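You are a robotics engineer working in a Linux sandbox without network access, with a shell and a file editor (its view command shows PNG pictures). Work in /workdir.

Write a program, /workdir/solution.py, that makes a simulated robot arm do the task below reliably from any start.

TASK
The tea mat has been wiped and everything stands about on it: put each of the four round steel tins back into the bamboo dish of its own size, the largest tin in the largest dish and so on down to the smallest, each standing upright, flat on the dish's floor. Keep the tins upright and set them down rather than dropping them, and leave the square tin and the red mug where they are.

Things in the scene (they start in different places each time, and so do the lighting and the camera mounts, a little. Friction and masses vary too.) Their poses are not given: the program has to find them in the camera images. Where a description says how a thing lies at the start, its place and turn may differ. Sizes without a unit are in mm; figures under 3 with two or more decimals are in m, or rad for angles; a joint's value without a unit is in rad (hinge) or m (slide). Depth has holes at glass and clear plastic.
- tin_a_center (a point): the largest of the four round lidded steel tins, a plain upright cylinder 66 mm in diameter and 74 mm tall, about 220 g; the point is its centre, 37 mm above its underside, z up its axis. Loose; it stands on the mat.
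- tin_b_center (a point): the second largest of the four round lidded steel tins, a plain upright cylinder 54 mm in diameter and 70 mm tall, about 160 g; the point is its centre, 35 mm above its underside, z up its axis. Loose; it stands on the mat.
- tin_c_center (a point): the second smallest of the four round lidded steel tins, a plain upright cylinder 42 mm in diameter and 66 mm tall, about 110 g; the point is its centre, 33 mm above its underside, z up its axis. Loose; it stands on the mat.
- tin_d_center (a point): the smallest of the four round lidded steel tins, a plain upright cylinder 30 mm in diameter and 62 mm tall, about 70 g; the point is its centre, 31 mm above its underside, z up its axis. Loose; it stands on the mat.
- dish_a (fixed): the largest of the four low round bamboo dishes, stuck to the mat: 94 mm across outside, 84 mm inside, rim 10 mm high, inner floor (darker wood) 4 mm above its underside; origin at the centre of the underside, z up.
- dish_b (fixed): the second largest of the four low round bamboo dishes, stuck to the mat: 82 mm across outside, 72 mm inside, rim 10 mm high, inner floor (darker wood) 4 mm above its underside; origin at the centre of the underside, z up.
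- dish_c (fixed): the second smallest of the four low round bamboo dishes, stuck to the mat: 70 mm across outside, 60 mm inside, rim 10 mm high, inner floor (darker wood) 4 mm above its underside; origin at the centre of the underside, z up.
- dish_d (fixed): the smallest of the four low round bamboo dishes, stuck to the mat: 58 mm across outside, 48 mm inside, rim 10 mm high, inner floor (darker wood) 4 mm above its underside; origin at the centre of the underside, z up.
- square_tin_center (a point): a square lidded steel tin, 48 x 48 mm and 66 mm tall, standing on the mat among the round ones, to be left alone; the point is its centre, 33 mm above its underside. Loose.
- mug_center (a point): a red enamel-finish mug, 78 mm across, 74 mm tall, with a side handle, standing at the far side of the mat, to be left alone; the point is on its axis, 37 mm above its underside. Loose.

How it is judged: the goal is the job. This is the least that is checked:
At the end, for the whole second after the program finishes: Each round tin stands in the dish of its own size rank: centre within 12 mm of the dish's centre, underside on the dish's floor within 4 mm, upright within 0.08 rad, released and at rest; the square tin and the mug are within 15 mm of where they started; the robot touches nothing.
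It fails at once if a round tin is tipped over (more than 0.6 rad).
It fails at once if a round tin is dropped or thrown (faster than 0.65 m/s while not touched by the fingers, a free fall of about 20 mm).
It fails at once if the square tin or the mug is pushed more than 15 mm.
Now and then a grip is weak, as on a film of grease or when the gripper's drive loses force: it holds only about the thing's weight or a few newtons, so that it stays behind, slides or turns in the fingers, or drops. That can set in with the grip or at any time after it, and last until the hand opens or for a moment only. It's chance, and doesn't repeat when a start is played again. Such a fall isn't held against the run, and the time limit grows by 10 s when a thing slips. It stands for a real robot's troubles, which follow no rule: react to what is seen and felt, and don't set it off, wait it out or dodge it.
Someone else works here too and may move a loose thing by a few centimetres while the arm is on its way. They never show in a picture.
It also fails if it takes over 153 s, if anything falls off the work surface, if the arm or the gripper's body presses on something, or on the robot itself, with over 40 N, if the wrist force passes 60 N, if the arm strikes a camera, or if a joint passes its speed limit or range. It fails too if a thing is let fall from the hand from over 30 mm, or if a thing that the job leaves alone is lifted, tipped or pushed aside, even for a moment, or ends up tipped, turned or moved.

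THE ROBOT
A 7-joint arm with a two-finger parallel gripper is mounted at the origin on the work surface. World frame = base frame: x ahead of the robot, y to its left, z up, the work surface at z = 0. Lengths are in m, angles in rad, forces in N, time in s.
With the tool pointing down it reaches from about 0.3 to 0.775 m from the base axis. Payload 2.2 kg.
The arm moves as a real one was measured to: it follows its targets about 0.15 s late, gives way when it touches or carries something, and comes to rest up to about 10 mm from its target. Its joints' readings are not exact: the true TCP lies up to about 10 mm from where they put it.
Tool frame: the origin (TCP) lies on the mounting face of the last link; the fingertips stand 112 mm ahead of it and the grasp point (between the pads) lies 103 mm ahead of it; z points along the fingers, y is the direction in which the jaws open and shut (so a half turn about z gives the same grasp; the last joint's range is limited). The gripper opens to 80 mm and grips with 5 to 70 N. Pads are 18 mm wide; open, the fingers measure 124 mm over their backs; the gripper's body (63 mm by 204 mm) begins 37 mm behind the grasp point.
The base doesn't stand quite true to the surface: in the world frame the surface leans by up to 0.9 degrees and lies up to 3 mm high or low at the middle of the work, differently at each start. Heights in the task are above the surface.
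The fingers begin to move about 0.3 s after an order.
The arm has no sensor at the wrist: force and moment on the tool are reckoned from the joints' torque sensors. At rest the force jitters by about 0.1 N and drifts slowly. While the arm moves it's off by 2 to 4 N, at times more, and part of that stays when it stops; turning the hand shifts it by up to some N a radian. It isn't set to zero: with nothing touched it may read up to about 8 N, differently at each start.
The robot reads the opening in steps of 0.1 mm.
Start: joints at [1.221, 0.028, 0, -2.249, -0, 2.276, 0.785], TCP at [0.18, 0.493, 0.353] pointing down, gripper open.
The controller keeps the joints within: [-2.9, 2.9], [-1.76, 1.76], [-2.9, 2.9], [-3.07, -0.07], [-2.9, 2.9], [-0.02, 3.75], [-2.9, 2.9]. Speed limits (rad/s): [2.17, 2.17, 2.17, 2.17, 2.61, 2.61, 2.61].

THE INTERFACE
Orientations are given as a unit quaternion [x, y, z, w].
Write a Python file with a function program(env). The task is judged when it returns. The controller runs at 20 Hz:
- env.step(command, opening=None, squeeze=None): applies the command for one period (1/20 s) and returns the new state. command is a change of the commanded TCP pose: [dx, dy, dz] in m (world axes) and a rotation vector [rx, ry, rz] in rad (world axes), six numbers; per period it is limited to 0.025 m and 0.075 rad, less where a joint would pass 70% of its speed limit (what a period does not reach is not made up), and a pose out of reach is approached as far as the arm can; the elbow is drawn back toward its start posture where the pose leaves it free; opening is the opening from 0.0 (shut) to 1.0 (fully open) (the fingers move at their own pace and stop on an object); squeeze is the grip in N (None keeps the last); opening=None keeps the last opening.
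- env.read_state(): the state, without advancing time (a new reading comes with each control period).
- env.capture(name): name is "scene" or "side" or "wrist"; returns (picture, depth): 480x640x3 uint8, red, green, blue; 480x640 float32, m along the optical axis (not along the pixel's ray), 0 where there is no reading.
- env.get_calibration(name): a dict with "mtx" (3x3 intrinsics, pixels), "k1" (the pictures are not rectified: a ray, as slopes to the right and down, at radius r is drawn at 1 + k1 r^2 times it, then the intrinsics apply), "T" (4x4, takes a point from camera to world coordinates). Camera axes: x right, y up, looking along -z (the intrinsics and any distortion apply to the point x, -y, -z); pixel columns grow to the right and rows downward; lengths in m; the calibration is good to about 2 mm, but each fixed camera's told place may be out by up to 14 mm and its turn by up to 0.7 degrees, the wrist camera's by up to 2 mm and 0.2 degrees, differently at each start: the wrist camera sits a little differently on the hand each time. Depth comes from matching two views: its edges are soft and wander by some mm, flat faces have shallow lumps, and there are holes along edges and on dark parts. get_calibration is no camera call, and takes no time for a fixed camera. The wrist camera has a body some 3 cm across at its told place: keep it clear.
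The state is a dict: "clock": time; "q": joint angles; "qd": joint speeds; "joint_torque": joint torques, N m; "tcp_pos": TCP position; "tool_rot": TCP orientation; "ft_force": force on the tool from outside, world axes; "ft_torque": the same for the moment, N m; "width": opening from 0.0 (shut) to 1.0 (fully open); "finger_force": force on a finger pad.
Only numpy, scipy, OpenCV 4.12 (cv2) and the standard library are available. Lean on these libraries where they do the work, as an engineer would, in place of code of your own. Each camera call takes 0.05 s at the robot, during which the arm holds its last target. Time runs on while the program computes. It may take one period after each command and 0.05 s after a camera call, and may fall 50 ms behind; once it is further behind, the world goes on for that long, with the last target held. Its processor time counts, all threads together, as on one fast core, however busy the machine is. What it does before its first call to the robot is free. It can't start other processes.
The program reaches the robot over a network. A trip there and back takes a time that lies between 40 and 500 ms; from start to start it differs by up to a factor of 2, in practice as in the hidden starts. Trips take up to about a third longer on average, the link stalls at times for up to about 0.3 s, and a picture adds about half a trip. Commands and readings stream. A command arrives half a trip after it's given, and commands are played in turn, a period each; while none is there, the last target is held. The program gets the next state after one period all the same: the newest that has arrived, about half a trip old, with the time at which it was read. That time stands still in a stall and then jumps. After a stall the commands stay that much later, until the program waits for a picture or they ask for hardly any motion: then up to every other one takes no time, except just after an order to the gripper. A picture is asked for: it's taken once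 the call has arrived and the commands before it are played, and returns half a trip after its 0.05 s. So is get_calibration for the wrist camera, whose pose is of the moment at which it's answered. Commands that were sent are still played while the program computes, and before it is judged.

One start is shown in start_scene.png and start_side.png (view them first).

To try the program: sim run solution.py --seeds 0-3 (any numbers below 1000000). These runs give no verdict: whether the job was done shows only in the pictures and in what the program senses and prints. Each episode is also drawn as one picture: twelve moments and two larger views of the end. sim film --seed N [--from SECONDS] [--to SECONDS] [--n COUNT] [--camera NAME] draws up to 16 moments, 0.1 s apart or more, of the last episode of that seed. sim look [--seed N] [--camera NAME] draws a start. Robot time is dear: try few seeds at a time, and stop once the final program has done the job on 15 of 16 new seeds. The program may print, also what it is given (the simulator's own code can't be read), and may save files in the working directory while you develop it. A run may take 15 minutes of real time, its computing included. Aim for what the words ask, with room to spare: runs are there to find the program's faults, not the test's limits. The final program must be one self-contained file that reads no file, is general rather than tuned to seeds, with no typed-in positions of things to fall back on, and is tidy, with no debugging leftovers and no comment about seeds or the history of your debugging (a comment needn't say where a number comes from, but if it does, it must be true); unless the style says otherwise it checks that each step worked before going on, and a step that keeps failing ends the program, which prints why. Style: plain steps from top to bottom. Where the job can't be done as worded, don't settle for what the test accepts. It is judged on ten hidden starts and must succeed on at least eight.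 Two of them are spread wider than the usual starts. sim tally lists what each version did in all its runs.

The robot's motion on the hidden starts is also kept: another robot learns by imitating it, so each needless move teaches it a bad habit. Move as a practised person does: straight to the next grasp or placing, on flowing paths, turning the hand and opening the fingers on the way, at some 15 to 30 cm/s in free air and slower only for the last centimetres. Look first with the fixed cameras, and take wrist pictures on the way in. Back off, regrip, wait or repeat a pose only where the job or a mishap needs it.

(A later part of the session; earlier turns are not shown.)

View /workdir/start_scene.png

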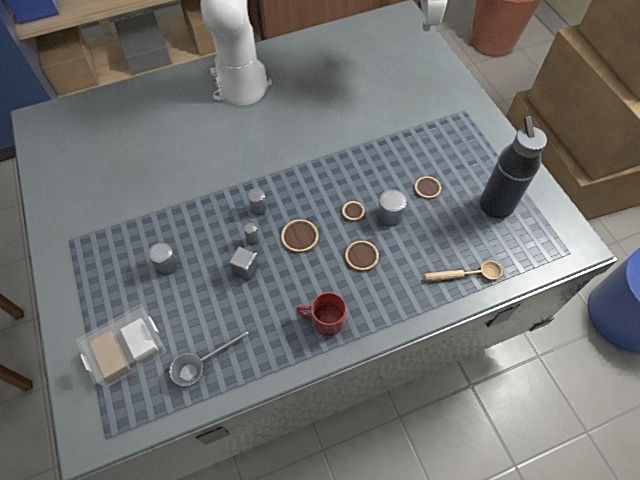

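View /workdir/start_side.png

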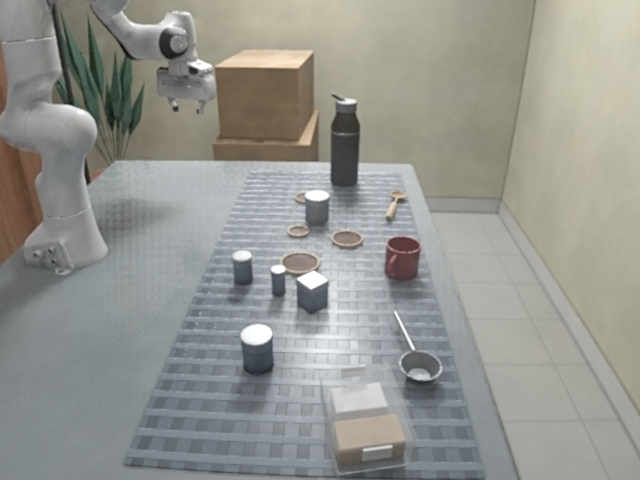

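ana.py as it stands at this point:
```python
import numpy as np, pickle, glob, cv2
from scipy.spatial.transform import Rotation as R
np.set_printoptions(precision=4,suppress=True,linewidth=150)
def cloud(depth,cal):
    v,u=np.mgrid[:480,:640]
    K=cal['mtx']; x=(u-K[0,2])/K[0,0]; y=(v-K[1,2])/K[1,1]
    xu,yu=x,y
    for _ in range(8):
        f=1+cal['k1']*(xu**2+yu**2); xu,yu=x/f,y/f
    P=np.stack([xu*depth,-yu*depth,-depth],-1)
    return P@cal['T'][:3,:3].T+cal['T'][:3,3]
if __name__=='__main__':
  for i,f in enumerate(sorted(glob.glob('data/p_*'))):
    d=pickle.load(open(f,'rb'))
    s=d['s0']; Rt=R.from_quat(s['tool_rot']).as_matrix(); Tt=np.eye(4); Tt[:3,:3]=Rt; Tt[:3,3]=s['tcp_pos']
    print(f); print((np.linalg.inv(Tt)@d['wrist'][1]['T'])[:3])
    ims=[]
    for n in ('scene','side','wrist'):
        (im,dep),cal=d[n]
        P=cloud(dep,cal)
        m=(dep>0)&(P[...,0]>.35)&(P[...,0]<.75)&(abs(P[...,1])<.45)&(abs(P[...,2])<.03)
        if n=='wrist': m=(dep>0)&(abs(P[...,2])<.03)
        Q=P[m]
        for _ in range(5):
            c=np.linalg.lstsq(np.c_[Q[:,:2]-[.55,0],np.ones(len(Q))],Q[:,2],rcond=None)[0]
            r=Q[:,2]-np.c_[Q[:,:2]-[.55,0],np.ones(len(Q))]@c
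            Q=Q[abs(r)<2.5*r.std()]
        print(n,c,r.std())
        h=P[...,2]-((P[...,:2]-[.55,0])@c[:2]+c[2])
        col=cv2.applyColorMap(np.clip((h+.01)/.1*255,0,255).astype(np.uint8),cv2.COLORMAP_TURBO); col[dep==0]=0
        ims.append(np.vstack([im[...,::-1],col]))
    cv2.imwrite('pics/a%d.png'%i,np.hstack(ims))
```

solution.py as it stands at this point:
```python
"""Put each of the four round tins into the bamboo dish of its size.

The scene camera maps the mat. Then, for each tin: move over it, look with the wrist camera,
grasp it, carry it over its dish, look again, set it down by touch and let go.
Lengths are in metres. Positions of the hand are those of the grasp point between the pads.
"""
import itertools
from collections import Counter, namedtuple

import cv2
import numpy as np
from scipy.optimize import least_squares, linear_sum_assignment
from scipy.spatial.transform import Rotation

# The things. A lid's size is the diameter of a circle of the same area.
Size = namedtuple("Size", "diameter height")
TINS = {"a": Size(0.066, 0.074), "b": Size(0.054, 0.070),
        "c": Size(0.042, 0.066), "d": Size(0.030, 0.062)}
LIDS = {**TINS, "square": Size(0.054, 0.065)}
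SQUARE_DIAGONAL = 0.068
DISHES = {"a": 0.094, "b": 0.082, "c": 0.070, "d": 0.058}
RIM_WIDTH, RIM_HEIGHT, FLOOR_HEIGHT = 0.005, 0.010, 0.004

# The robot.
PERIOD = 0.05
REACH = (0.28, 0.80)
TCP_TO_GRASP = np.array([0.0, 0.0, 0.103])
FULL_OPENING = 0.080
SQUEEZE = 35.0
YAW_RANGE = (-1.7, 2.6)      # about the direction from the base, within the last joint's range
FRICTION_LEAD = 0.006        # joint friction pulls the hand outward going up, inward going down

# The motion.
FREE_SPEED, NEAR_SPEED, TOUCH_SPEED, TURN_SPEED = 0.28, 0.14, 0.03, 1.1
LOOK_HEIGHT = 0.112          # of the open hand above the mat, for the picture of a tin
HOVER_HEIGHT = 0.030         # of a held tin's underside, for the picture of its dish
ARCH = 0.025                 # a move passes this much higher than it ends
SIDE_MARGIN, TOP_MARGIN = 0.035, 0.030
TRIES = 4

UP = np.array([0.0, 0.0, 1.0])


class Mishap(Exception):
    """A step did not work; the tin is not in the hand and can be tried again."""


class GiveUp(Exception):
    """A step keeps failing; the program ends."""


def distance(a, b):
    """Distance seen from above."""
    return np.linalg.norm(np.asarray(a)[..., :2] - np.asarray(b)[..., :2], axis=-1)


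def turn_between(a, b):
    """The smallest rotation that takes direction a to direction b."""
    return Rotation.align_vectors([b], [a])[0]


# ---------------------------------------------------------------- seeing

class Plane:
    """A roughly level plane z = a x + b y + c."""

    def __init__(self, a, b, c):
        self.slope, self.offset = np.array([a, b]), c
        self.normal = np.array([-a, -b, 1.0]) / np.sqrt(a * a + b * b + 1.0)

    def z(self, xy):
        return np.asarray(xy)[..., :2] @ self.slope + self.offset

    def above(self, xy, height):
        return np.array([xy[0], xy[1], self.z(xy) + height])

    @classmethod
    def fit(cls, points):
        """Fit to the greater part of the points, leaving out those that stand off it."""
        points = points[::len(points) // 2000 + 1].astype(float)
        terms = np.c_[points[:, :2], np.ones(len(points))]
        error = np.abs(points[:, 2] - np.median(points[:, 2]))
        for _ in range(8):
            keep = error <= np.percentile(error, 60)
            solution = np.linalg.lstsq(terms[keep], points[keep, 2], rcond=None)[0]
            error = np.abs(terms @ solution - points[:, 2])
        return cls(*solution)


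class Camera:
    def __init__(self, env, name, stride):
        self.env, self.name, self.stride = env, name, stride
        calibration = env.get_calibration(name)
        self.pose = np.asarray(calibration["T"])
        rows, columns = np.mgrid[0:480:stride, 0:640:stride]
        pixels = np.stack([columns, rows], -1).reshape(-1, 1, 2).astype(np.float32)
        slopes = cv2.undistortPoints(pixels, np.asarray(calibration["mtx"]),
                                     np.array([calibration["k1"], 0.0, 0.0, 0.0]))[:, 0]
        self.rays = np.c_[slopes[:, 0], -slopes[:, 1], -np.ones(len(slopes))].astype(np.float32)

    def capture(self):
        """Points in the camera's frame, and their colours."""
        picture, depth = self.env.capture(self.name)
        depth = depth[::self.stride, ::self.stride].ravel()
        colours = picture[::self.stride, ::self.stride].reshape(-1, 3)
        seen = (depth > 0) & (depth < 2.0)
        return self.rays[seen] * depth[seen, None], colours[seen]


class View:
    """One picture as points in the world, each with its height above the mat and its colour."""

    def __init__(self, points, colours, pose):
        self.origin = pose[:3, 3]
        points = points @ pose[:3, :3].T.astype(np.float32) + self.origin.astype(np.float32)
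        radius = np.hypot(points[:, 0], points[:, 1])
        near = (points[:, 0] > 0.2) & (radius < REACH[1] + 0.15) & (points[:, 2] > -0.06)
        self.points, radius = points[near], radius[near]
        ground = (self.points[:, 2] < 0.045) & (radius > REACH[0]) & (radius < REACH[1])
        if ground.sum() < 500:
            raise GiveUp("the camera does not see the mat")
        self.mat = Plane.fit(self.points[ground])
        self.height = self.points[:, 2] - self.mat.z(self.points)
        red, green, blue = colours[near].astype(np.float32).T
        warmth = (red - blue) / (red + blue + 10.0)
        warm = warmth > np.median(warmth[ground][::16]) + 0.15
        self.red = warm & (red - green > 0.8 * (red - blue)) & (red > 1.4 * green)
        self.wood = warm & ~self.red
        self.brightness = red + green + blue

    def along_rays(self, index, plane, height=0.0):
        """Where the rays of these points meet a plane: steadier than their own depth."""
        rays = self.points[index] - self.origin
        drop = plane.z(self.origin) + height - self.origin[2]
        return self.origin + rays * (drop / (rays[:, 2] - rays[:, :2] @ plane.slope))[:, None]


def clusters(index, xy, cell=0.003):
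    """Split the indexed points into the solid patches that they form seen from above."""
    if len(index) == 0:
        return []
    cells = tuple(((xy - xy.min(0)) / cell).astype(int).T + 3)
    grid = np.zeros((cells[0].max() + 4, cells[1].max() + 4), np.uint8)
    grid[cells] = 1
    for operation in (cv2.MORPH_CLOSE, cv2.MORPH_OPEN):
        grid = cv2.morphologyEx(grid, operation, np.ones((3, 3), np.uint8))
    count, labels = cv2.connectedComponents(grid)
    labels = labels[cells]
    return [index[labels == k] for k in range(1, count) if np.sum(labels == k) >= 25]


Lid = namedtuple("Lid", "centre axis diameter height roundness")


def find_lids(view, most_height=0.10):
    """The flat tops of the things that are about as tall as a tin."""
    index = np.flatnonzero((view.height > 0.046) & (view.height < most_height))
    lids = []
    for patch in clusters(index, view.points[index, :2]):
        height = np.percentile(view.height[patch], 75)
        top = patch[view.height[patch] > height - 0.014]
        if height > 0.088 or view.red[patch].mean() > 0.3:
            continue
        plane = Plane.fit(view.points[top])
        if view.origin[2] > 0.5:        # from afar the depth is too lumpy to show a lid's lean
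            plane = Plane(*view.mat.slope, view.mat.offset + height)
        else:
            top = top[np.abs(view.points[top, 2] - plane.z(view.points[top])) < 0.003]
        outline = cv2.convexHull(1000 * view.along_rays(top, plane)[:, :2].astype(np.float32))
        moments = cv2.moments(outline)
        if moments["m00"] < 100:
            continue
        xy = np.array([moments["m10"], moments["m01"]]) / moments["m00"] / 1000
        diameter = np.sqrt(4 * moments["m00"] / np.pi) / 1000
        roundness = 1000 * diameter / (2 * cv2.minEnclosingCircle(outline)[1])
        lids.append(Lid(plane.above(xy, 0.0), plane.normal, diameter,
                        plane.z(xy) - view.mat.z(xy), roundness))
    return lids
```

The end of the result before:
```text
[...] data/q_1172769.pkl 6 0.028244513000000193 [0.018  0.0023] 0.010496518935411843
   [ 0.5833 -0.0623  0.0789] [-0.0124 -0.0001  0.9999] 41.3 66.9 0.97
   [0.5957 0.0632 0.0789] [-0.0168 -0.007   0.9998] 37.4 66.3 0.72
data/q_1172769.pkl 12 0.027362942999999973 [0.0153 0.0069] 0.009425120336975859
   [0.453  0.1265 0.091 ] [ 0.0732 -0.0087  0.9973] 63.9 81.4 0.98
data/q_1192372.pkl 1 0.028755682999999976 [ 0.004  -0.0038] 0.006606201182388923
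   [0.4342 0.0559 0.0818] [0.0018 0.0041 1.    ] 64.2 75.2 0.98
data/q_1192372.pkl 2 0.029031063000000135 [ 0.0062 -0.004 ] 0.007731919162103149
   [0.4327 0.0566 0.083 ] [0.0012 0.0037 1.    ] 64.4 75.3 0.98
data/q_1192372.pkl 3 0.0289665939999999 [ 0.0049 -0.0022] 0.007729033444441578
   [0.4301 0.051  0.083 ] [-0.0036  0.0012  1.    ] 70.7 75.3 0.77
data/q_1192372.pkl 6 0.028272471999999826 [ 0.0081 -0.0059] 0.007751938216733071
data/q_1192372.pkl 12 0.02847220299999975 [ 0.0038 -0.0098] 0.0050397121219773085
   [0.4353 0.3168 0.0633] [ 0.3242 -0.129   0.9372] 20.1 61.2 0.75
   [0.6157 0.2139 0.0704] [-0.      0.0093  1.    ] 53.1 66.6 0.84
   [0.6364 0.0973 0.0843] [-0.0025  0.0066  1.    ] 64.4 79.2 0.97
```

```bash
cd /workdir; python3 - <<'E'
s=open('solution.py').read()
s=s[:s.index('class Camera:')]
s+='''class Camera:
    def __init__(self, env, name, stride):
        self.env, self.name, self.stride = env, name, stride
        calibration = env.get_calibration(name)
        self.pose = np.asarray(calibration["T"])
        rows, columns = np.mgrid[0:480:stride, 0:640:stride]
        pixels = np.stack([columns, rows], -1).reshape(-1, 1, 2).astype(np.float32)
        slopes = cv2.undistortPoints(pixels, np.asarray(calibration["mtx"]),
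                                     np.array([calibration["k1"], 0.0, 0.0, 0.0]))[:, 0]
        self.rays = np.c_[slopes[:, 0], -slopes[:, 1], -np.ones(len(slopes))].astype(np.float32)

    def capture(self):
        picture, depth = self.env.capture(self.name)
        return picture[::self.stride, ::self.stride], depth[::self.stride, ::self.stride]

    def look(self):
        return View(*self.capture(), self.rays, self.pose)


class View:
    """One picture as points in the world, each with its height above the mat and its colour."""

    def __init__(self, picture, depth, rays, pose):
        self.origin, self.depth = pose[:3, 3], depth
        self.rays = rays @ pose[:3, :3].T.astype(np.float32)
        points = self.rays * depth.reshape(-1, 1) + self.origin.astype(np.float32)
        radius = np.hypot(points[:, 0], points[:, 1])
        near = np.flatnonzero((depth.ravel() > 0) & (points[:, 0] > 0.2) & (points[:, 2] > -0.06)
                              & (radius < REACH[1] + 0.15))
        self.points, radius = points[near], radius[near]
        ground = np.flatnonzero((self.points[:, 2] < 0.045) & (radius > REACH[0]) & (radius < REACH[1]))
        if len(ground) < 500:
            raise GiveUp("the camera does not see the mat")
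        ground = ground[::len(ground) // 2000 + 1]
        self.mat = Plane.fit(self.points[ground])
        self.height = self.points[:, 2] - self.mat.z(self.points)
        red, green, blue = picture.reshape(-1, 3)[near].astype(np.float32).T
        warmth = (red - blue) / (red + blue + 10.0)
        warm = warmth > np.median(warmth[ground]) + 0.15
        self.red = warm & (red - green > 0.8 * (red - blue)) & (red > 1.4 * green)
        self.wood = warm & ~self.red
        self.brightness = red + green + blue

    def meet(self, rays, plane, height=0.0):
        """Where rays meet a plane, seen from above: steadier than the points' own depth."""
        drop = plane.z(self.origin) + height - self.origin[2]
        return self.origin[:2] + rays[:, :2] * (drop / (rays[:, 2] - rays[:, :2] @ plane.slope))[:, None]


def patches(index, xy, cell=0.003):
    """Split the indexed points into the solid patches that they form seen from above."""
    if len(index) == 0:
        return []
    cells = tuple(((xy - xy.min(0)) / cell).astype(int).T + 3)
    grid = np.zeros((cells[0].max() + 4, cells[1].max() + 4), np.uint8)
    grid[cells] = 1
    for operation in (cv2.MORPH_CLOSE, cv2.MORPH_OPEN):
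        grid = cv2.morphologyEx(grid, operation, np.ones((3, 3), np.uint8))
    count, labels = cv2.connectedComponents(grid)
    labels = labels[cells]
    return [index[labels == k] for k in range(1, count) if np.sum(labels == k) >= 25]


def outline(xy):
    """Centroid, diameter by area, and the enclosing circle of the points' convex hull."""
    hull = cv2.convexHull((1000 * xy).astype(np.float32))
    moments = cv2.moments(hull)
    area = max(moments["m00"], 1e-6)
    centre, radius = cv2.minEnclosingCircle(hull)
    return Outline(np.array([moments["m10"], moments["m01"]]) / area / 1000,
                   np.sqrt(4 * area / np.pi) / 1000, np.array(centre) / 1000, 2 * radius / 1000)


def lids_from_afar(view):
    """The tops of the things that are about as tall as a tin, in a scene picture."""
    index = np.flatnonzero(view.height > 0.046)
    lids = []
    for patch in patches(index, view.points[index, :2]):
        height = np.percentile(view.height[patch], 75)
        if view.height[patch].max() > 0.11 or view.red[patch].mean() > 0.3:
            continue
        top = view.points[patch[view.height[patch] > height - 0.014]]
        shape = outline(view.meet(top - view.origin, view.mat, height))
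        if shape.diameter > 0.018 and np.linalg.norm(shape.centroid) < REACH[1]:
            lids.append(Lid(view.mat.above(shape.centroid, height), UP, shape.diameter, height))
    return lids


def dishes_from_afar(view):
    """Outlines of the flat wooden discs with a dark floor and a light rim, in a scene picture."""
    index = np.flatnonzero(view.wood & (view.height < 0.02))
    xy = view.meet(view.points[index] - view.origin, view.mat, 0.008)
    found = []
    for patch in patches(np.arange(len(index)), xy):
        shape = outline(xy[patch])
        inner = distance(xy[patch], shape.centre) < 0.35 * shape.span
        brightness = view.brightness[index[patch]]
        if (0.045 < shape.span < 0.115 and shape.diameter > 0.65 * shape.span
                and np.linalg.norm(shape.centre) < REACH[1] and 0 < inner.mean() < 1
                and np.median(brightness[inner]) < 0.85 * np.percentile(brightness[~inner], 75)):
            found.append(shape)
    return found


def clutter_from_afar(view, tins, hand):
    """Everything else that stands on the mat, as posts [x, y, radius, height]."""
    others = (view.height > 0.03) & ~((distance(view.points, hand) < 0.2) & (view.height > 0.15))
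    for name, xy in tins.items():
        others &= distance(view.points, xy) > FOOTPRINT[name] / 2 + 0.018
    index = np.flatnonzero(others)
    posts, low = [], []
    for patch in patches(index, view.points[index, :2], cell=0.006):
        if view.height[patch].max() > 0.11:
            shape = outline(view.points[patch, :2])
            posts.append([*shape.centre, shape.span / 2, view.height[patch].max()])
        else:
            low.append(view.points[patch, :2])
    clear_plastic = cv2.erode((view.depth == 0).astype(np.uint8), np.ones((9, 9), np.uint8))
    low.append(view.meet(view.rays[clear_plastic.ravel() > 0], view.mat, 0.03))
    cells = np.unique(np.round(np.vstack(low) / 0.015), axis=0) * 0.015
    posts += [[*xy, 0.005, TINS["a"].height] for xy in cells if np.linalg.norm(xy) < REACH[1] + 0.15]
    return np.reshape(posts, (-1, 4))


def lids_from_close(view):
    """The lids that a wrist picture shows whole, by name."""
    index = np.flatnonzero((view.height > 0.046) & (view.height < 0.095))
    lids = {}
    for patch in patches(index, view.points[index, :2]):
        top = patch[view.height[patch] > np.percentile(view.height[patch], 75) - 0.012]
        if len(top) < 100 or view.red[top].mean() > 0.3:
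            continue
        plane = Plane.fit(view.points[top[::len(top) // 500 + 1]])
        top = patch[np.abs(view.points[patch, 2] - plane.z(view.points[patch])) < 0.003]
        top = max(patches(top, view.points[top, :2], cell=0.0015), key=len, default=[])
        if len(top) < 100 or plane.normal[2] < 0.85:
            continue
        shape = outline(view.meet(view.points[top] - view.origin, plane))
        lid = Lid(plane.above(shape.centroid, 0.0), plane.normal, shape.diameter + LID_BEVEL,
                  plane.z(shape.centroid) - view.mat.z(shape.centroid))
        roundness = shape.diameter / shape.span
        name = min(TINS, key=lambda n: abs(TINS[n].diameter - lid.diameter))
        if roundness > 0.91 and abs(TINS[name].diameter - lid.diameter) < 0.004:
            if lid.height > TINS[name].height - 0.004 and lid.height < TINS[name].height + 0.016:
                lids[name] = lid
        elif 0.78 < roundness < 0.89 and name == "b" and abs(lid.height - LIDS["square"].height) < 0.004:
            lids["square"] = lid
    return lids


def dish_from_close(view, near):
    """The dish at about this place in a wrist picture: its name and the centre of its floor."""
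    index = np.flatnonzero(view.wood & (view.height < RIM_HEIGHT + 0.004))
    found = patches(index, view.points[index, :2])
    if not found:
        return None, None
    patch = min(found, key=lambda p: distance(view.points[p].mean(0), near))
    on_rim = view.height[patch] > RIM_HEIGHT - 0.002
    rim = view.points[patch[on_rim], :2].astype(float)
    if len(rim) < 60 or np.sum(~on_rim) < 30:
        return None, None
    rim = rim[::len(rim) // 500 + 1]
    guess = outline(view.points[patch, :2])
    x, y, radius = least_squares(lambda c: distance(rim, c) - c[2], [*guess.centre, guess.span / 2],
                                 loss="cauchy", f_scale=0.003, x_scale=0.01).x
    outside = 2 * radius + RIM_WIDTH
    name = min(DISHES, key=lambda n: abs(DISHES[n] - outside))
    if abs(DISHES[name] - outside) > 0.005 or distance([x, y], near) > 0.05:
        return None, None
    return name, view.mat.above([x, y], np.median(view.height[patch[~on_rim]]))


def tin_in_hand(view, name, point, rotation):
    """The centre of the held tin's underside and its upward axis, both in the hand's frame."""
    radius, height = TINS[name].diameter / 2, TINS[name].height
    cloud = view.points[(view.height > RIM_HEIGHT + 0.006) & (distance(view.points, point) < 0.08)]
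    cloud = rotation.apply(cloud[::4] - point, inverse=True)
    cloud = cloud[(np.abs(cloud[:, 1]) < radius - 0.003) & (np.abs(cloud[:, 0]) < radius + 0.018)
                  & (cloud[:, 2] < height)]
    if len(cloud) < 60:
        return None
    cloud = cloud[::len(cloud) // 500 + 1]

    def misfit(pose):
        offset = cloud - pose[:3]
        down = offset @ [np.sin(pose[3]), 0.0, np.cos(pose[3])]
        return np.maximum(np.sqrt(np.sum(offset ** 2, axis=1) - down ** 2 + 1e-12) - radius, -down)

    fit = least_squares(misfit, [0.0, 0.0, np.percentile(cloud[:, 2], 15), 0.0], loss="soft_l1",
                        f_scale=0.0005, x_scale=[0.01, 0.01, 0.01, 0.3], max_nfev=30)
    if np.median(np.abs(fit.fun)) > 0.002:
        return None
    down = np.array([np.sin(fit.x[3]), 0.0, np.cos(fit.x[3])])
    return fit.x[:3] + height * down, -down


class Map:
    """Where the things stand. It starts from the scene camera and is moved to agree with the arm."""

    def __init__(self, view, hand):
        lids, dishes = lids_from_afar(view), dishes_from_afar(view)
        if len(lids) < len(LIDS) or len(dishes) < len(DISHES):
            raise Mishap(f"the scene camera shows {len(lids)} tins and {len(dishes)} dishes")
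        misfit = [[((lid.diameter + LID_BEVEL - size.diameter) / 0.003) ** 2
                   + ((lid.height - size.height) / 0.0015) ** 2 for lid in lids] for size in LIDS.values()]
        self.tins = {name: lids[k].centre[:2] for name, k in zip(LIDS, linear_sum_assignment(misfit)[1])}
        misfit = [[(dish.span - size) ** 2 for dish in dishes] for size in DISHES.values()]
        self.dishes = {name: dishes[k].centre for name, k in zip(DISHES, linear_sum_assignment(misfit)[1])}
        self.clutter = clutter_from_afar(view, self.tins, hand)
        self.mat = Plane(0.0, 0.0, MAT_DOUBT)
        self.shift, self.aligned = np.zeros(2), False
        self.placed = set()

    def align(self, change):
        """Move the whole map by what the wrist camera found it to be out."""
        self.shift, self.aligned = self.shift + change, True
        self.clutter[:, :2] += change
        for places in (self.tins, self.dishes):
            for name in places:
                places[name] = places[name] + change

    def put(self, name, xy):
        self.tins[name] = xy
        if name in self.placed and distance(xy, self.dishes[name]) > MOVED:
            self.placed.remove(name)

    def update_from_close(self, view):
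        """Take in a wrist picture, and return the lids that it shows."""
        self.mat = view.mat
        lids = lids_from_close(view)
        for name, lid in lids.items():
            swap_if_mistaken(self.tins, name, lid.centre)
        changes = [lid.centre[:2] - self.tins[name] for name, lid in lids.items()]
        changes = [c for c in changes if np.linalg.norm(c) < (MOVED if self.aligned else 0.03)]
        if changes:
            self.align(np.median(changes, axis=0))
        for name, lid in lids.items():
            self.put(name, lid.centre[:2])
        return lids

    def update_from_afar(self, view, held=None):
        """Follow the tins that have moved in a scene picture, and return the names that it shows."""
        seen, strays = set(), []
        for lid in lids_from_afar(view):
            xy = lid.centre[:2] + self.shift
            name = min(self.tins, key=lambda n: distance(self.tins[n], xy))
            if distance(self.tins[name], xy) < MOVED:
                seen.add(name)
            elif held is None or distance(self.tins[held], xy) > FOOTPRINT[held] / 2 + MOVED:
                strays.append((xy, lid.diameter + LID_BEVEL))
        for xy, diameter in strays:
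            names = [n for n in LIDS if n not in seen | {held} and abs(LIDS[n].diameter - diameter) < 0.008]
            if names:
                name = min(names, key=lambda n: distance(self.tins[n], xy))
                self.put(name, xy)
                seen.add(name)
        return seen

    def obstacles(self, but=None):
        """Posts [x, y, radius, height] that the hand has to miss."""
        tins = [[*xy, FOOTPRINT[name] / 2, LIDS[name].height + FLOOR_HEIGHT * (name in self.placed)]
                for name, xy in self.tins.items() if name != but]
        return np.vstack([tins, self.clutter])


def swap_if_mistaken(places, name, xy):
    """The thing called name was seen at xy; if the map has another there, it had the two mixed up."""
    other = min(places, key=lambda n: distance(places[n], xy))
    if distance(places[other], xy) < 0.025:
        places[name], places[other] = places[other], places[name]


# ---------------------------------------------------------------- moving
# A pose is [x, y, z, yaw, lean about x, lean about y] of the hand, which points down.

def rotation_of(pose):
    return Rotation.from_rotvec([pose[4], pose[5], 0.0]) * Rotation.from_euler("xz", [np.pi, pose[3]])


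def lean_of(axis):
    """The lean that takes the vertical to this upward axis."""
    return turn_between(UP, axis).as_rotvec()[:2]


class Arm:
    def __init__(self, env):
        self.env = env
        asked = env.read_state()["clock"]
        self.camera = Camera(env, "wrist", stride=2)
        self.state = env.read_state()
        self.lag = int(np.clip((self.state["clock"] - asked + 0.25) / PERIOD, 7, 15))
        self.mount = np.linalg.inv(self.flange()) @ self.camera.pose
        self.plan = np.array([0.0, 0.0, 0.0, self.state["q"][0], 0.0, 0.0])
        self.plan = self.measured()
        self.trim = np.zeros(6)         # added to the plan to make up for the arm's sag and friction
        self.rising = 0.0               # -1 after going down, +1 after going up
        self.sent = self.state["tcp_pos"], Rotation.from_quat(self.state["tool_rot"])
        self.recent = deque([self.plan], maxlen=self.lag)
        self.opening = FULL_OPENING

    def flange(self):
        pose = np.eye(4)
        pose[:3, :3] = Rotation.from_quat(self.state["tool_rot"]).as_matrix()
        pose[:3, 3] = self.state["tcp_pos"]
        return pose

    def measured(self):
        flange = self.flange()
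        lean = lean_of(-flange[:3, 2])
        ahead = Rotation.from_rotvec([*lean, 0.0]).apply(flange[:3, 0], inverse=True)
        turn = (np.arctan2(ahead[1], ahead[0]) - self.plan[3] + np.pi) % (2 * np.pi) - np.pi
        return np.r_[flange[:3, 3] + flange[:3, :3] @ TCP_TO_GRASP, self.plan[3] + turn, lean]

    def gap(self):
        return self.state["width"] * FULL_OPENING

    def push(self):
        return self.state["ft_force"][2]

    def step(self, pose=None, steer=False):
        """One period toward this pose. With steer, what the hand is off sideways is made up."""
        pose = self.plan if pose is None else pose
        self.rising = np.clip(self.rising + (pose[2] - self.plan[2]) / 0.012, -1.0, 1.0)
        self.plan = pose
        if steer:
            self.trim[:2] += 0.08 * np.clip((self.recent[0] - self.measured())[:2], -0.005, 0.005)
        self.recent.append(pose)
        target = pose + self.trim
        target[:2] -= FRICTION_LEAD * self.rising * pose[:2] / np.linalg.norm(pose[:2])
        rotation = rotation_of(target)
        position = target[:3] - rotation.apply(TCP_TO_GRASP)
        command = np.r_[position - self.sent[0], (rotation * self.sent[1].inv()).as_rotvec()]
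        self.sent = position, rotation
        self.state = self.env.step(command, self.opening / FULL_OPENING, SQUEEZE)

    def follow(self, poses, speeds, alarm=None, opening=None, steer=False):
        """Flow through the poses with rounded corners. Brakes and returns False if alarm() is true."""
        poses = np.vstack([self.plan, poses])
        legs = np.diff(poses, axis=0)
        times = np.r_[0.0, np.cumsum(np.maximum(np.linalg.norm(legs[:, :3], axis=1) / speeds,
                                                np.linalg.norm(legs[:, 3:], axis=1) / TURN_SPEED) + 1e-6)]
        window = np.hanning(SMOOTHING + 2)[1:-1]
        ticks = np.arange(2 - SMOOTHING, np.ceil(times[-1] / PERIOD) + SMOOTHING) * PERIOD
        path = np.array([np.convolve(np.interp(ticks, times, column), window / window.sum(), "valid")
                         for column in poses.T]).T
        for k, pose in enumerate(path):
            if opening is not None and k >= len(path) // 2:
                self.opening = opening
            velocity = pose - self.plan
            self.step(pose, steer)
            if alarm is not None and alarm():
                for share in (0.75, 0.5, 0.25):
                    self.step(self.plan + share * velocity)
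                return False
        return True

    def wait_until(self, done, seconds):
        self.state = self.env.read_state()
        for _ in range(round(seconds / PERIOD)):
            if done():
                return True
            self.step()
        return done()

    def set_opening(self, opening):
        self.opening = opening
        self.step()

    def rise_to(self, z):
        if z > self.plan[2]:
            self.follow([np.r_[self.plan[:2], z, self.plan[3:]]], FREE_SPEED)

    def view(self):
        """A wrist picture, placed by the arm's pose."""
        picture, depth = self.camera.capture()
        self.state = self.env.read_state()
        return View(picture, depth, self.camera.rays, self.flange() @ self.mount)

    def look(self):
        """A wrist picture at the end of a move in free air; the plan goes on from where the hand is."""
        for _ in range(2):
            self.step()
        view = self.view()
        here = self.measured()
        self.trim += self.plan - here
        self.plan = here
        self.recent.extend([here] * self.lag)
        return view


def hand_parts(opening, held=None):
    """Rounded boxes: centre ahead, half length, half width, rounding, underside above the grasp point."""
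    parts = [[0.0, 0.011, opening / 2 + 0.022, 0.0, -0.009],    # fingers
             [0.0, 0.032, 0.102, 0.0, 0.037],                   # gripper body
             [0.07, 0.035, 0.03, 0.0, 0.060],                   # wrist camera
             [0.0, 0.0, 0.0, 0.06, 0.095]]                      # wrist
    if held is not None:
        parts.append([0.0, 0.0, 0.0, TINS[held].diameter / 2, -grasp_height(held)])
    return np.array(parts)


def side_gaps(xy, yaw, parts, posts):
    """Gaps seen from above, for each place of the hand, each of its parts and each post."""
    offset = posts[None, :, :2] - xy[:, None, :]
    cos, sin = np.cos(yaw)[:, None], np.sin(yaw)[:, None]
    ahead = (offset[..., 0] * cos + offset[..., 1] * sin)[:, None, :]
    aside = (offset[..., 1] * cos - offset[..., 0] * sin)[:, None, :]
    centre, length, width, rounding = parts.T[:4, None, :, None]
    return np.hypot(np.maximum(np.abs(ahead - centre) - length, 0.0),
                    np.maximum(np.abs(aside) - width, 0.0)) - rounding - posts[:, 2]


def room_at(xy, height, yaws, parts, posts):
    """For each yaw, the least room between the hand and the posts."""
    over = height + parts[:, 4, None] - posts[:, 3]
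    gaps = side_gaps(np.tile(xy[:2], (len(yaws), 1)), yaws, parts, posts)
    return np.maximum(gaps, 2 * over).min(axis=(1, 2))


def best_yaw(xy, height, present, parts, posts, lean=UP):
    """A yaw that leaves room and needs little turning; a leaning tin is taken across its lean."""
    outward = np.arctan2(xy[1], xy[0])
    yaws = outward + np.arange(*YAW_RANGE, 0.08)
    tight = np.maximum(0.025 - room_at(xy, height, yaws, parts, posts), 0.0)
    askew = lean[1] * np.cos(yaws) - lean[0] * np.sin(yaws)
    cost = (tight / 0.01) ** 2 + 0.3 * (yaws - outward) ** 2 + 0.4 * (yaws - present) ** 2 + (askew / 0.06) ** 2
    return yaws[np.argmin(cost)]


def route(start, goal, parts, posts, mat, least_height):
    """Poses and speeds for a straight move seen from above, arched like a taut string over the posts."""
    shares = np.linspace(0.0, 1.0, 25)
    poses = start + shares[:, None] * (goal - start)
    gaps = side_gaps(poses[:, :2], poses[:, 3], parts, posts)
    margin = np.clip(np.minimum(gaps[0], gaps[-1]) - 0.003, 0.018, SIDE_MARGIN)
    needed = np.where(gaps < margin, posts[:, 3] + TOP_MARGIN - parts[:, 4, None], least_height)
    poses[:, 2] = mat.z(poses) + np.maximum(needed.max(axis=(1, 2)), least_height)
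    poses[0, 2], poses[-1, 2] = max(poses[0, 2], start[2]), max(poses[-1, 2], goal[2] + ARCH)
    corners = [0]
    while corners[-1] < len(shares) - 1:
        k = corners[-1]
        corners.append(k + 1 + np.argmax((poses[k + 1:, 2] - poses[k, 2]) / (shares[k + 1:] - shares[k])))
    speeds = np.r_[LIFT_SPEED, np.full(len(corners) - 1, FREE_SPEED), NEAR_SPEED]
    return np.vstack([poses[corners], goal]), speeds


# ---------------------------------------------------------------- the steps of the job

def grasp_height(name):
    """Above the tin's underside: well below the lid, yet with the gripper's body over the other tins."""
    return max(TINS[name].height - 0.022, 0.048)


def opening_for(name):
    return min(TINS[name].diameter + 0.030, FULL_OPENING)


def map_the_mat(scene, arm):
    for _ in range(TRIES):
        try:
            return Map(scene.look(), arm.plan)
        except Mishap as mishap:
            reason = mishap
    raise GiveUp(reason)


def next_tin(arm, things):
    """The first tin of the order that makes the shortest way."""
    def way(order):
        ends = [arm.plan] + [things.dishes[name] for name in order]
        return sum(distance(end, things.tins[name]) for end, name in zip(ends, order))

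    return min(itertools.permutations(sorted(set(TINS) - things.placed)), key=way)[0]


def reach_over(arm, things, name):
    """Bring the open hand over the tin. Returns its lid as the wrist camera sees it, and the picture."""
    parts, lean = hand_parts(opening_for(name)), UP
    for _ in range(TRIES):
        xy = things.tins[name]
        yaw = best_yaw(xy, grasp_height(name), arm.plan[3], parts, things.obstacles(but=name), lean)
        goal = np.r_[things.mat.above(xy, LOOK_HEIGHT), yaw, lean_of(things.mat.normal)]
        arm.follow(*route(arm.plan, goal, hand_parts(FULL_OPENING), things.obstacles(), things.mat, LOOK_HEIGHT),
                   opening=opening_for(name))
        view = arm.look()
        lid = things.update_from_close(view).get(name)
        if lid is None:
            if distance(things.tins[name], xy) < 0.035:
                raise Mishap(f"tin {name} is not where it was")
            continue
        lean = turn_between(things.mat.normal, UP).apply(lid.axis)
        posts = things.obstacles(but=name)
        better = best_yaw(lid.centre, grasp_height(name), arm.plan[3], parts, posts, lean)
        room, better_room = room_at(lid.centre, grasp_height(name), np.array([arm.plan[3], better]), parts, posts)
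        askew = abs(rotation_of(arm.plan).apply([0.0, 1.0, 0.0]) @ lid.axis)
        if distance(lid.centre, arm.plan) < 0.025 and askew < 0.1 and room > min(0.006, better_room - 0.004):
            return lid, view
    raise Mishap(f"could not line up with tin {name}")


def stands_in_dish(view, name, lid):
    underside = lid.centre - TINS[name].height * lid.axis
    dish, floor = dish_from_close(view, underside)
    return dish == name and is_seated(underside, lid.axis, floor, view.mat)


def is_seated(underside, axis, floor, mat):
    return distance(underside, floor) < 0.008 and abs(underside[2] - floor[2]) < 0.003 and axis @ mat.normal > np.cos(0.06)


def grasp(arm, scene, things, name, lid):
    """Go down round the tin and grip it."""
    point = lid.centre - (TINS[name].height - grasp_height(name)) * lid.axis
    goal = np.r_[point, arm.plan[3], lean_of(things.mat.normal)]
    lined_up = np.r_[point[:2], min(arm.plan[2], lid.centre[2] + 0.024), goal[3:]]
    free = arm.push()
    if not arm.follow([lined_up, goal], NEAR_SPEED, alarm=lambda: arm.push() > free + 9.0, steer=True):
        raise Mishap(f"the fingers met something on the way down to tin {name}")
    arm.set_opening(0.0)
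    things.update_from_afar(scene.look(), held=name)     # while the fingers close
    if not arm.wait_until(lambda: arm.state["finger_force"] > 0.7 * SQUEEZE, 1.0):
        raise Mishap(f"the grip on tin {name} is weak")
    if abs(arm.gap() - TINS[name].diameter) > 0.004 or arm.measured()[2] > goal[2] + 0.008:
        raise Mishap(f"the fingers did not close on tin {name}")


def has_lost(arm, name):
    return arm.gap() < TINS[name].diameter - 0.006


def carry(arm, things, name):
    """Bring the held tin over its dish."""
    xy, posts = things.dishes[name], things.obstacles(but=name)
    yaw = best_yaw(xy, grasp_height(name) + FLOOR_HEIGHT, arm.plan[3], hand_parts(opening_for(name)), posts)
    height = grasp_height(name) + HOVER_HEIGHT
    goal = np.r_[things.mat.above(xy, height), yaw, lean_of(things.mat.normal)]
    way = route(arm.plan, goal, hand_parts(TINS[name].diameter, held=name), posts, things.mat, height + 0.01)
    if not arm.follow(*way, alarm=lambda: has_lost(arm, name)):
        raise Mishap(f"tin {name} slipped out of the fingers")


def set_down(arm, things, name):
    """Look at the held tin and its dish, and lower the one into the other until it is felt to stand."""
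    for _ in range(TRIES):
        view = arm.look()
        things.mat = view.mat
        point, rotation = arm.plan[:3], rotation_of(arm.plan)
        held = tin_in_hand(view, name, point, rotation)
        if has_lost(arm, name):
            raise Mishap(f"tin {name} slipped out of the fingers")
        dish, floor = dish_from_close(view, point)
        if dish is not None:
            swap_if_mistaken(things.dishes, dish, floor)
            things.align(floor[:2] - things.dishes[dish])
        if held is None or dish != name:
            carry(arm, things, name)
            continue
        underside, axis = held
        if is_seated(point + rotation.apply(underside), rotation.apply(axis), floor, view.mat):
            return

        upright = turn_between(rotation.apply(axis), view.mat.normal) * rotation
        goal = np.r_[floor - upright.apply(underside), arm.plan[3], lean_of(upright.apply(-UP))]
        over_rim = goal + [0, 0, max(RIM_HEIGHT + 0.004, arm.plan[2] - goal[2] - 0.008), 0, 0, 0]
        way = [np.r_[arm.plan[:2], max(arm.plan[2], over_rim[2]), arm.plan[3:]], over_rim,
               goal + [0, 0, 0.005, 0, 0, 0], goal - [0, 0, 0.003, 0, 0, 0]]
        free = arm.push()
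        arm.follow(way, np.array([NEAR_SPEED, 0.08, 0.08, TOUCH_SPEED]), steer=True,
                   alarm=lambda: arm.push() > free + 9.0 or has_lost(arm, name))
        for k in range(arm.lag + 10):
            if has_lost(arm, name):
                raise Mishap(f"tin {name} slipped out of the fingers")
            too_high = arm.measured()[2] > goal[2] + 0.003
            if arm.push() > free + 3.0 and not too_high:
                return
            if arm.push() > free + 7.0:
                arm.rise_to(goal[2] + HOVER_HEIGHT)
                break
            arm.step(arm.plan - [0, 0, 0.0008 * (k >= arm.lag - 2), 0, 0, 0])
    raise GiveUp(f"tin {name} could not be set down in its dish")


def let_go(arm, things, name):
    """Open the fingers, and meanwhile check that the tin stands on the floor of its dish."""
    arm.set_opening(opening_for(name))
    view = arm.view()
    here = arm.measured()
    rotation = rotation_of(here)
    held = tin_in_hand(view, name, here[:3], rotation)
    dish, floor = dish_from_close(view, here)
    things.put(name, here[:2])
    if not arm.wait_until(lambda: arm.gap() > TINS[name].diameter + 0.002, 1.5):
        raise GiveUp("the gripper does not open")
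    if held is None or dish != name or not is_seated(here[:3] + rotation.apply(held[0]),
                                                     rotation.apply(held[1]), floor, view.mat):
        raise Mishap(f"tin {name} was not seen to stand in its dish")
    things.placed.add(name)


def find_again(arm, scene, things, name):
    """After a mishap: open the hand, lift it clear and see where the tin stands now."""
    arm.set_opening(opening_for(name))
    arm.wait_until(lambda: arm.gap() > opening_for(name) - 0.004, 1.5)
    things.put(name, arm.plan[:2])
    arm.rise_to(things.mat.z(arm.plan) + LOOK_HEIGHT + ARCH)
    if name in things.update_from_close(arm.look()) or name in things.update_from_afar(scene.look()):
        return
    xy = arm.plan[:2] * (REACH[0] + 0.05) / np.linalg.norm(arm.plan[:2])
    aside = np.r_[things.mat.above(xy, 0.2), np.arctan2(xy[1], xy[0]), 0.0, 0.0]
    arm.follow(*route(arm.plan, aside, hand_parts(FULL_OPENING), things.obstacles(), things.mat, LOOK_HEIGHT))
    if name not in things.update_from_afar(scene.look()):
        raise GiveUp(f"tin {name} is nowhere to be seen standing")


def put_tins_away(env):
    scene = Camera(env, "scene", stride=1)
    arm = Arm(env)
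    things = map_the_mat(scene, arm)
    tries = Counter()
    while len(things.placed) < len(TINS):
        name = next_tin(arm, things)
        tries[name] += 1
        if tries[name] > TRIES:
            raise GiveUp(f"tin {name} failed {TRIES} times")
        try:
            lid, view = reach_over(arm, things, name)
            if stands_in_dish(view, name, lid):
                things.placed.add(name)
            else:
                grasp(arm, scene, things, name, lid)
                carry(arm, things, name)
                set_down(arm, things, name)
                let_go(arm, things, name)
            print(f"tin {name} stands in its dish")
        except Mishap as mishap:
            print(f"{mishap}; trying again")
            find_again(arm, scene, things, name)
        if len(things.placed) == len(TINS):
            arm.rise_to(things.mat.z(arm.plan) + LOOK_HEIGHT + ARCH)
            things.update_from_close(arm.look())
            things.update_from_afar(scene.look())


def program(env):
    try:
        put_tins_away(env)
        print("done: all four tins stand in their dishes")
    except GiveUp as reason:
        print(f"stopped: {reason}")
'''
s=s.replace("from collections import Counter, namedtuple","from collections import Counter, deque, namedtuple")
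s=s.replace("SQUARE_DIAGONAL = 0.068\n",'FOOTPRINT = {**{name: size.diameter for name, size in TINS.items()}, "square": 0.068}\nLID_BEVEL = 0.0015           # a lid\'s flat top is this much narrower than the tin\n')
s=s.replace("FREE_SPEED, NEAR_SPEED, TOUCH_SPEED, TURN_SPEED = 0.28, 0.14, 0.03, 1.1","FREE_SPEED, LIFT_SPEED, NEAR_SPEED, TOUCH_SPEED, TURN_SPEED = 0.28, 0.20, 0.14, 0.04, 1.1\nSMOOTHING = 8                # periods over which starts, stops and corners are rounded")
s=s.replace("TRIES = 4\n","MAT_DOUBT = 0.015            # the mat may lie this high until the wrist camera has seen it\nMOVED = 0.016                # a tin found this far from its mapped place has been moved\nTRIES = 4\n")
s=s.replace("UP = np.array([0.0, 0.0, 1.0])\n",'UP = np.array([0.0, 0.0, 1.0])\nLid = namedtuple("Lid", "centre axis diameter height")\nOutline = namedtuple("Outline", "centroid diameter centre span")\n')
s=s.replace("        points = points[::len(points) // 2000 + 1].astype(float)\n","        points = points.astype(float)\n")
open('solution.py','w').write(s)
E
cat > t1.py <<'E'
from ana import *
import solution as S, time
class Fake:
    def __init__(s,p,c): s.p,s.c=p,c
    def get_calibration(s,n): return s.c
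    def capture(s,n): return s.p
def view(p,c,stride):
    cam=S.Camera(Fake(p,c),'x',stride); t=time.process_time(); v=cam.look(); return v,time.process_time()-t
if __name__=='__main__':
  for f in sorted(glob.glob('data/p_*')):
    d=pickle.load(open(f,'rb')); v,t=view(*d['scene'],1); t0=time.process_time(); M=S.Map(v,d['s0']['tcp_pos']); print(f,t,time.process_time()-t0)
    print(M.tins,M.dishes,len(M.clutter),M.clutter[M.clutter[:,3]>.1])
    img=np.full((500,700,3),255,np.uint8)
    for x,y,r,h in M.obstacles(): cv2.circle(img,(int(350+y*500),int(x*500)),int(r*500),(0,0,0))
    cv2.imwrite('pics/map.png',img)
  for f in sorted(glob.glob('data/q_*')):
    log,pics=pickle.load(open(f,'rb'))
    for k in (1,2,3,5,6,8,11,12):
        v,t=view(pics[k][1],pics[k][2],2);s=pics[k][5];print(f,k,t);t0=time.process_time()
        for n,l in S.lids_from_close(v).items(): print('  ',n,l.centre,l.axis,'%.1f %.1f'%(l.diameter*1e3,l.height*1e3))
        t1=time.process_time()
        r=R.from_quat(s['tool_rot']);p=s['tcp_pos']+r.apply(S.TCP_TO_GRASP)
        print('   dish',S.dish_from_close(v,p));t2=time.process_time()
        h=S.tin_in_hand(v,'a',p,r); print('   held',h, None if h is None else p+r.apply(h[0]),np.diff([t0,t1,t2,time.process_time()]))
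E
OMP_NUM_THREADS=1 python3 t1.py
```

```text
data/p_0_1192372.pkl 0.026282710999999903 0.06929861300000018
{'a': array([0.4431, 0.0522]), 'b': array([ 0.5495, -0.2085]), 'c': array([ 0.6938, -0.0999]), 'd': array([0.4364, 0.3197]), 'square': array([0.623 , 0.2158])} {'a': array([0.6403, 0.0977]), 'b': array([0.5177, 0.1568]), 'c': array([ 0.4014, -0.2393]), 'd': array([ 0.4886, -0.0928])} 145 [[0.6284 0.5065 0.0622 0.2753]]
data/p_1_1174178.pkl 0.019805359000000022 0.06057934800000009
{'a': array([0.461 , 0.3775]), 'b': array([ 0.4274, -0.2511]), 'c': array([ 0.5558, -0.2309]), 'd': array([0.4377, 0.2165]), 'square': array([ 0.638, -0.263])} {'a': array([ 0.6878, -0.0402]), 'b': array([ 0.473 , -0.1343]), 'c': array([0.6999, 0.1255]), 'd': array([ 0.5112, -0.0154])} 127 [[0.6434 0.5208 0.0629 0.2731]]
data/p_2_1186228.pkl 0.03429430499999997 0.07599921199999993
{'a': array([ 0.5322, -0.1584]), 'b': array([0.7035, 0.0223]), 'c': array([0.535 , 0.3214]), 'd': array([ 0.3944, -0.1822]), 'square': array([0.4243, 0.1891])} {'a': array([ 0.4845, -0.0269]), 'b': array([ 0.6262, -0.1055]), 'c': array([0.6674, 0.1409]), 'd': array([0.4834, 0.0775])} 133 [[0.6653 0.497  0.0534 0.2779]]
data/p_3_1172769.pkl 0.04985673199999985 0.07612495299999988
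{'a': array([0.483 , 0.0106]), 'b': array([ 0.6663, -0.0683]), 'c': array([ 0.5728, -0.0568]), 'd': array([0.4409, 0.3718]), 'square': array([0.6004, 0.0673])} {'a': array([0.4452, 0.1295]), 'b': array([0.632 , 0.1711]), 'c': array([ 0.4133, -0.3047]), 'd': array([ 0.4832, -0.2018])} 135 [[0.6717 0.5039 0.0565 0.276 ]]
data/p_4_1197755.pkl 0.023667850000000046 0.07301143199999993
{'a': array([0.4936, 0.0401]), 'b': array([0.4681, 0.3344]), 'c': array([ 0.4973, -0.1885]), 'd': array([ 0.5945, -0.1836]), 'square': array([ 0.4916, -0.0539])} {'a': array([0.6058, 0.0934]), 'b': array([0.5084, 0.174 ]), 'c': array([ 0.6072, -0.302 ]), 'd': array([ 0.4574, -0.2592])} 126 [[0.672  0.4772 0.0561 0.2796]]
data/p_5_1182924.pkl 0.021408359000000043 0.06510814900000028
{'a': array([0.4935, 0.2976]), 'b': array([0.4272, 0.0408]), 'c': array([ 0.5393, -0.0367]), 'd': array([0.5269, 0.1257]), 'square': array([0.6359, 0.1821])} {'a': array([ 0.5907, -0.2244]), 'b': array([ 0.4255, -0.2619]), 'c': array([ 0.5341, -0.3564]), 'd': array([ 0.6731, -0.1233])} 129 [[0.6945 0.499  0.061  0.2754]]
data/q_1172769.pkl 1 0.013940036999999794
   a [0.4921 0.0086 0.0841] [-0.0153 -0.0085  0.9998] 65.9 74.9
   dish (None, None)
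   held (array([0.0172, 0.0023, 0.1235]), array([-0.0329, -0.    , -0.9995])) [0.4918 0.0075 0.0102] [0.0253 0.0236 0.0195]
data/q_1172769.pkl 2 0.014923467999999662
   a [0.4901 0.0095 0.0854] [-0.0124 -0.0014  0.9999] 65.8 75.0
   dish (None, None)
   held (array([0.0151, 0.0013, 0.1223]), array([-0.0298, -0.    , -0.9996])) [0.4897 0.0085 0.0114] [0.0309 0.0169 0.015 ]
data/q_1172769.pkl 3 0.01117377399999997
   a [0.4908 0.0096 0.0851] [-0.0112 -0.0085  0.9999] 65.8 75.0
   c [ 0.5807 -0.0604  0.0779] [-0.028   0.004   0.9996] 40.6 66.8
   dish (None, None)
   held (array([ 0.005 , -0.0022,  0.1014]), array([-0.0297, -0.    , -0.9996])) [0.489  0.0093 0.011 ] [0.0367 0.0159 0.0121]
data/q_1172769.pkl 5 0.011359565000000238
   dish (None, None)
   held (array([0.0025, 0.0013, 0.0491]), array([-0.0175, -0.    , -0.9998])) [0.4889 0.0071 0.0116] [0.0167 0.0167 0.0115]
data/q_1172769.pkl 6 0.011619877999999861
   c [ 0.5833 -0.0622  0.0789] [-0.0048  0.0086  1.    ] 42.7 66.9
   dish (None, None)
   held (array([0.0028, 0.0013, 0.0492]), array([-0.0246, -0.    , -0.9997])) [0.4927 0.0087 0.1107] [0.0234 0.0161 0.01  ]
data/q_1172769.pkl 8 0.011789103999999995
   dish ('a', array([0.4579, 0.1272, 0.0161]))
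   held (array([0.0029, 0.0013, 0.0492]), array([-0.0257, -0.    , -0.9997])) [0.4419 0.1316 0.0387] [0.0184 0.0165 0.0116]
data/q_1172769.pkl 11 0.01106800500000027
   dish ('a', array([0.4571, 0.1277, 0.0157]))
   held (array([-0.0044,  0.0012,  0.0482]), array([ 0.1157, -0.    , -0.9933])) [0.4399 0.1295 0.0194] [0.0197 0.0152 0.0119]
data/q_1172769.pkl 12 0.011172764999999973
   a [0.4529 0.1265 0.091 ] [ 0.0731 -0.0067  0.9973] 65.3 81.4
   dish ('a', array([0.4558, 0.1258, 0.0143]))
   held (array([0.0016, 0.007 , 0.1394]), array([ 0.0828, -0.    , -0.9966])) [0.4456 0.1251 0.0173] [0.0152 0.0155 0.0155]
data/q_1192372.pkl 1 0.011431555999999787
   a [0.4343 0.0558 0.0818] [-0.0004 -0.0032  1.    ] 65.6 75.2
   dish (None, None)
   held (array([ 0.    , -0.0044,  0.1261]), array([-0.0215, -0.    , -0.9998])) [0.4326 0.0553 0.0078] [0.0154 0.0158 0.0106]
data/q_1192372.pkl 2 0.010779255000000099
   a [0.4327 0.0567 0.083 ] [0.0028 0.0056 1.    ] 65.9 75.3
   dish (None, None)
   held (array([-0.0015, -0.0047,  0.125 ]), array([-0.0198, -0.    , -0.9998])) [0.431  0.0555 0.009 ] [0.015  0.0147 0.0106]
data/q_1192372.pkl 3 0.011036875999999918
   a [0.4323 0.0571 0.083 ] [-0.0011  0.0027  1.    ] 66.1 75.2
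   dish (None, None)
   held (array([ 0.0031, -0.0022,  0.1031]), array([-0.0204, -0.    , -0.9998])) [0.4302 0.056  0.009 ] [0.0168 0.0143 0.0105]
data/q_1192372.pkl 5 0.011066114999999765
   dish (None, None)
   held (array([ 0.0016, -0.0009,  0.0484]), array([-0.0032, -0.    , -1.    ])) [0.4296 0.0561 0.0096] [0.0185 0.0145 0.011 ]
data/q_1192372.pkl 6 0.011015844999999747
   dish (None, None)
   held (array([ 0.0019, -0.0008,  0.0484]), array([-0.0067, -0.    , -1.    ])) [0.4333 0.0583 0.1104] [0.0008 0.0173 0.0098]
data/q_1192372.pkl 8 0.013018446000000239
   dish ('a', array([0.64  , 0.0959, 0.0124]))
   held (array([ 0.0013, -0.0008,  0.051 ]), array([ 0.0008, -0.    , -1.    ])) [0.6374 0.0975 0.0368] [0.0259 0.0148 0.0103]
data/q_1192372.pkl 11 0.011659555999999682
   dish ('a', array([0.6394, 0.0963, 0.012 ]))
   held (array([ 0.0016, -0.0008,  0.0509]), array([-0.007, -0.   , -1.   ])) [0.6345 0.0979 0.0126] [0.0273 0.0139 0.0107]
data/q_1192372.pkl 12 0.010953964999999677
   square [0.6156 0.2141 0.0705] [-0.0026  0.0127  0.9999] 54.1 66.7
   a [0.6364 0.0972 0.0842] [-0.0017  0.0017  1.    ] 65.8 79.2
   dish ('a', array([0.6383, 0.0943, 0.01  ]))
   held (array([-0.0053,  0.0045,  0.1456]), array([ 0.0045, -0.    , -1.    ])) [0.6355 0.0943 0.0103] [0.0336 0.0121 0.0102]
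```

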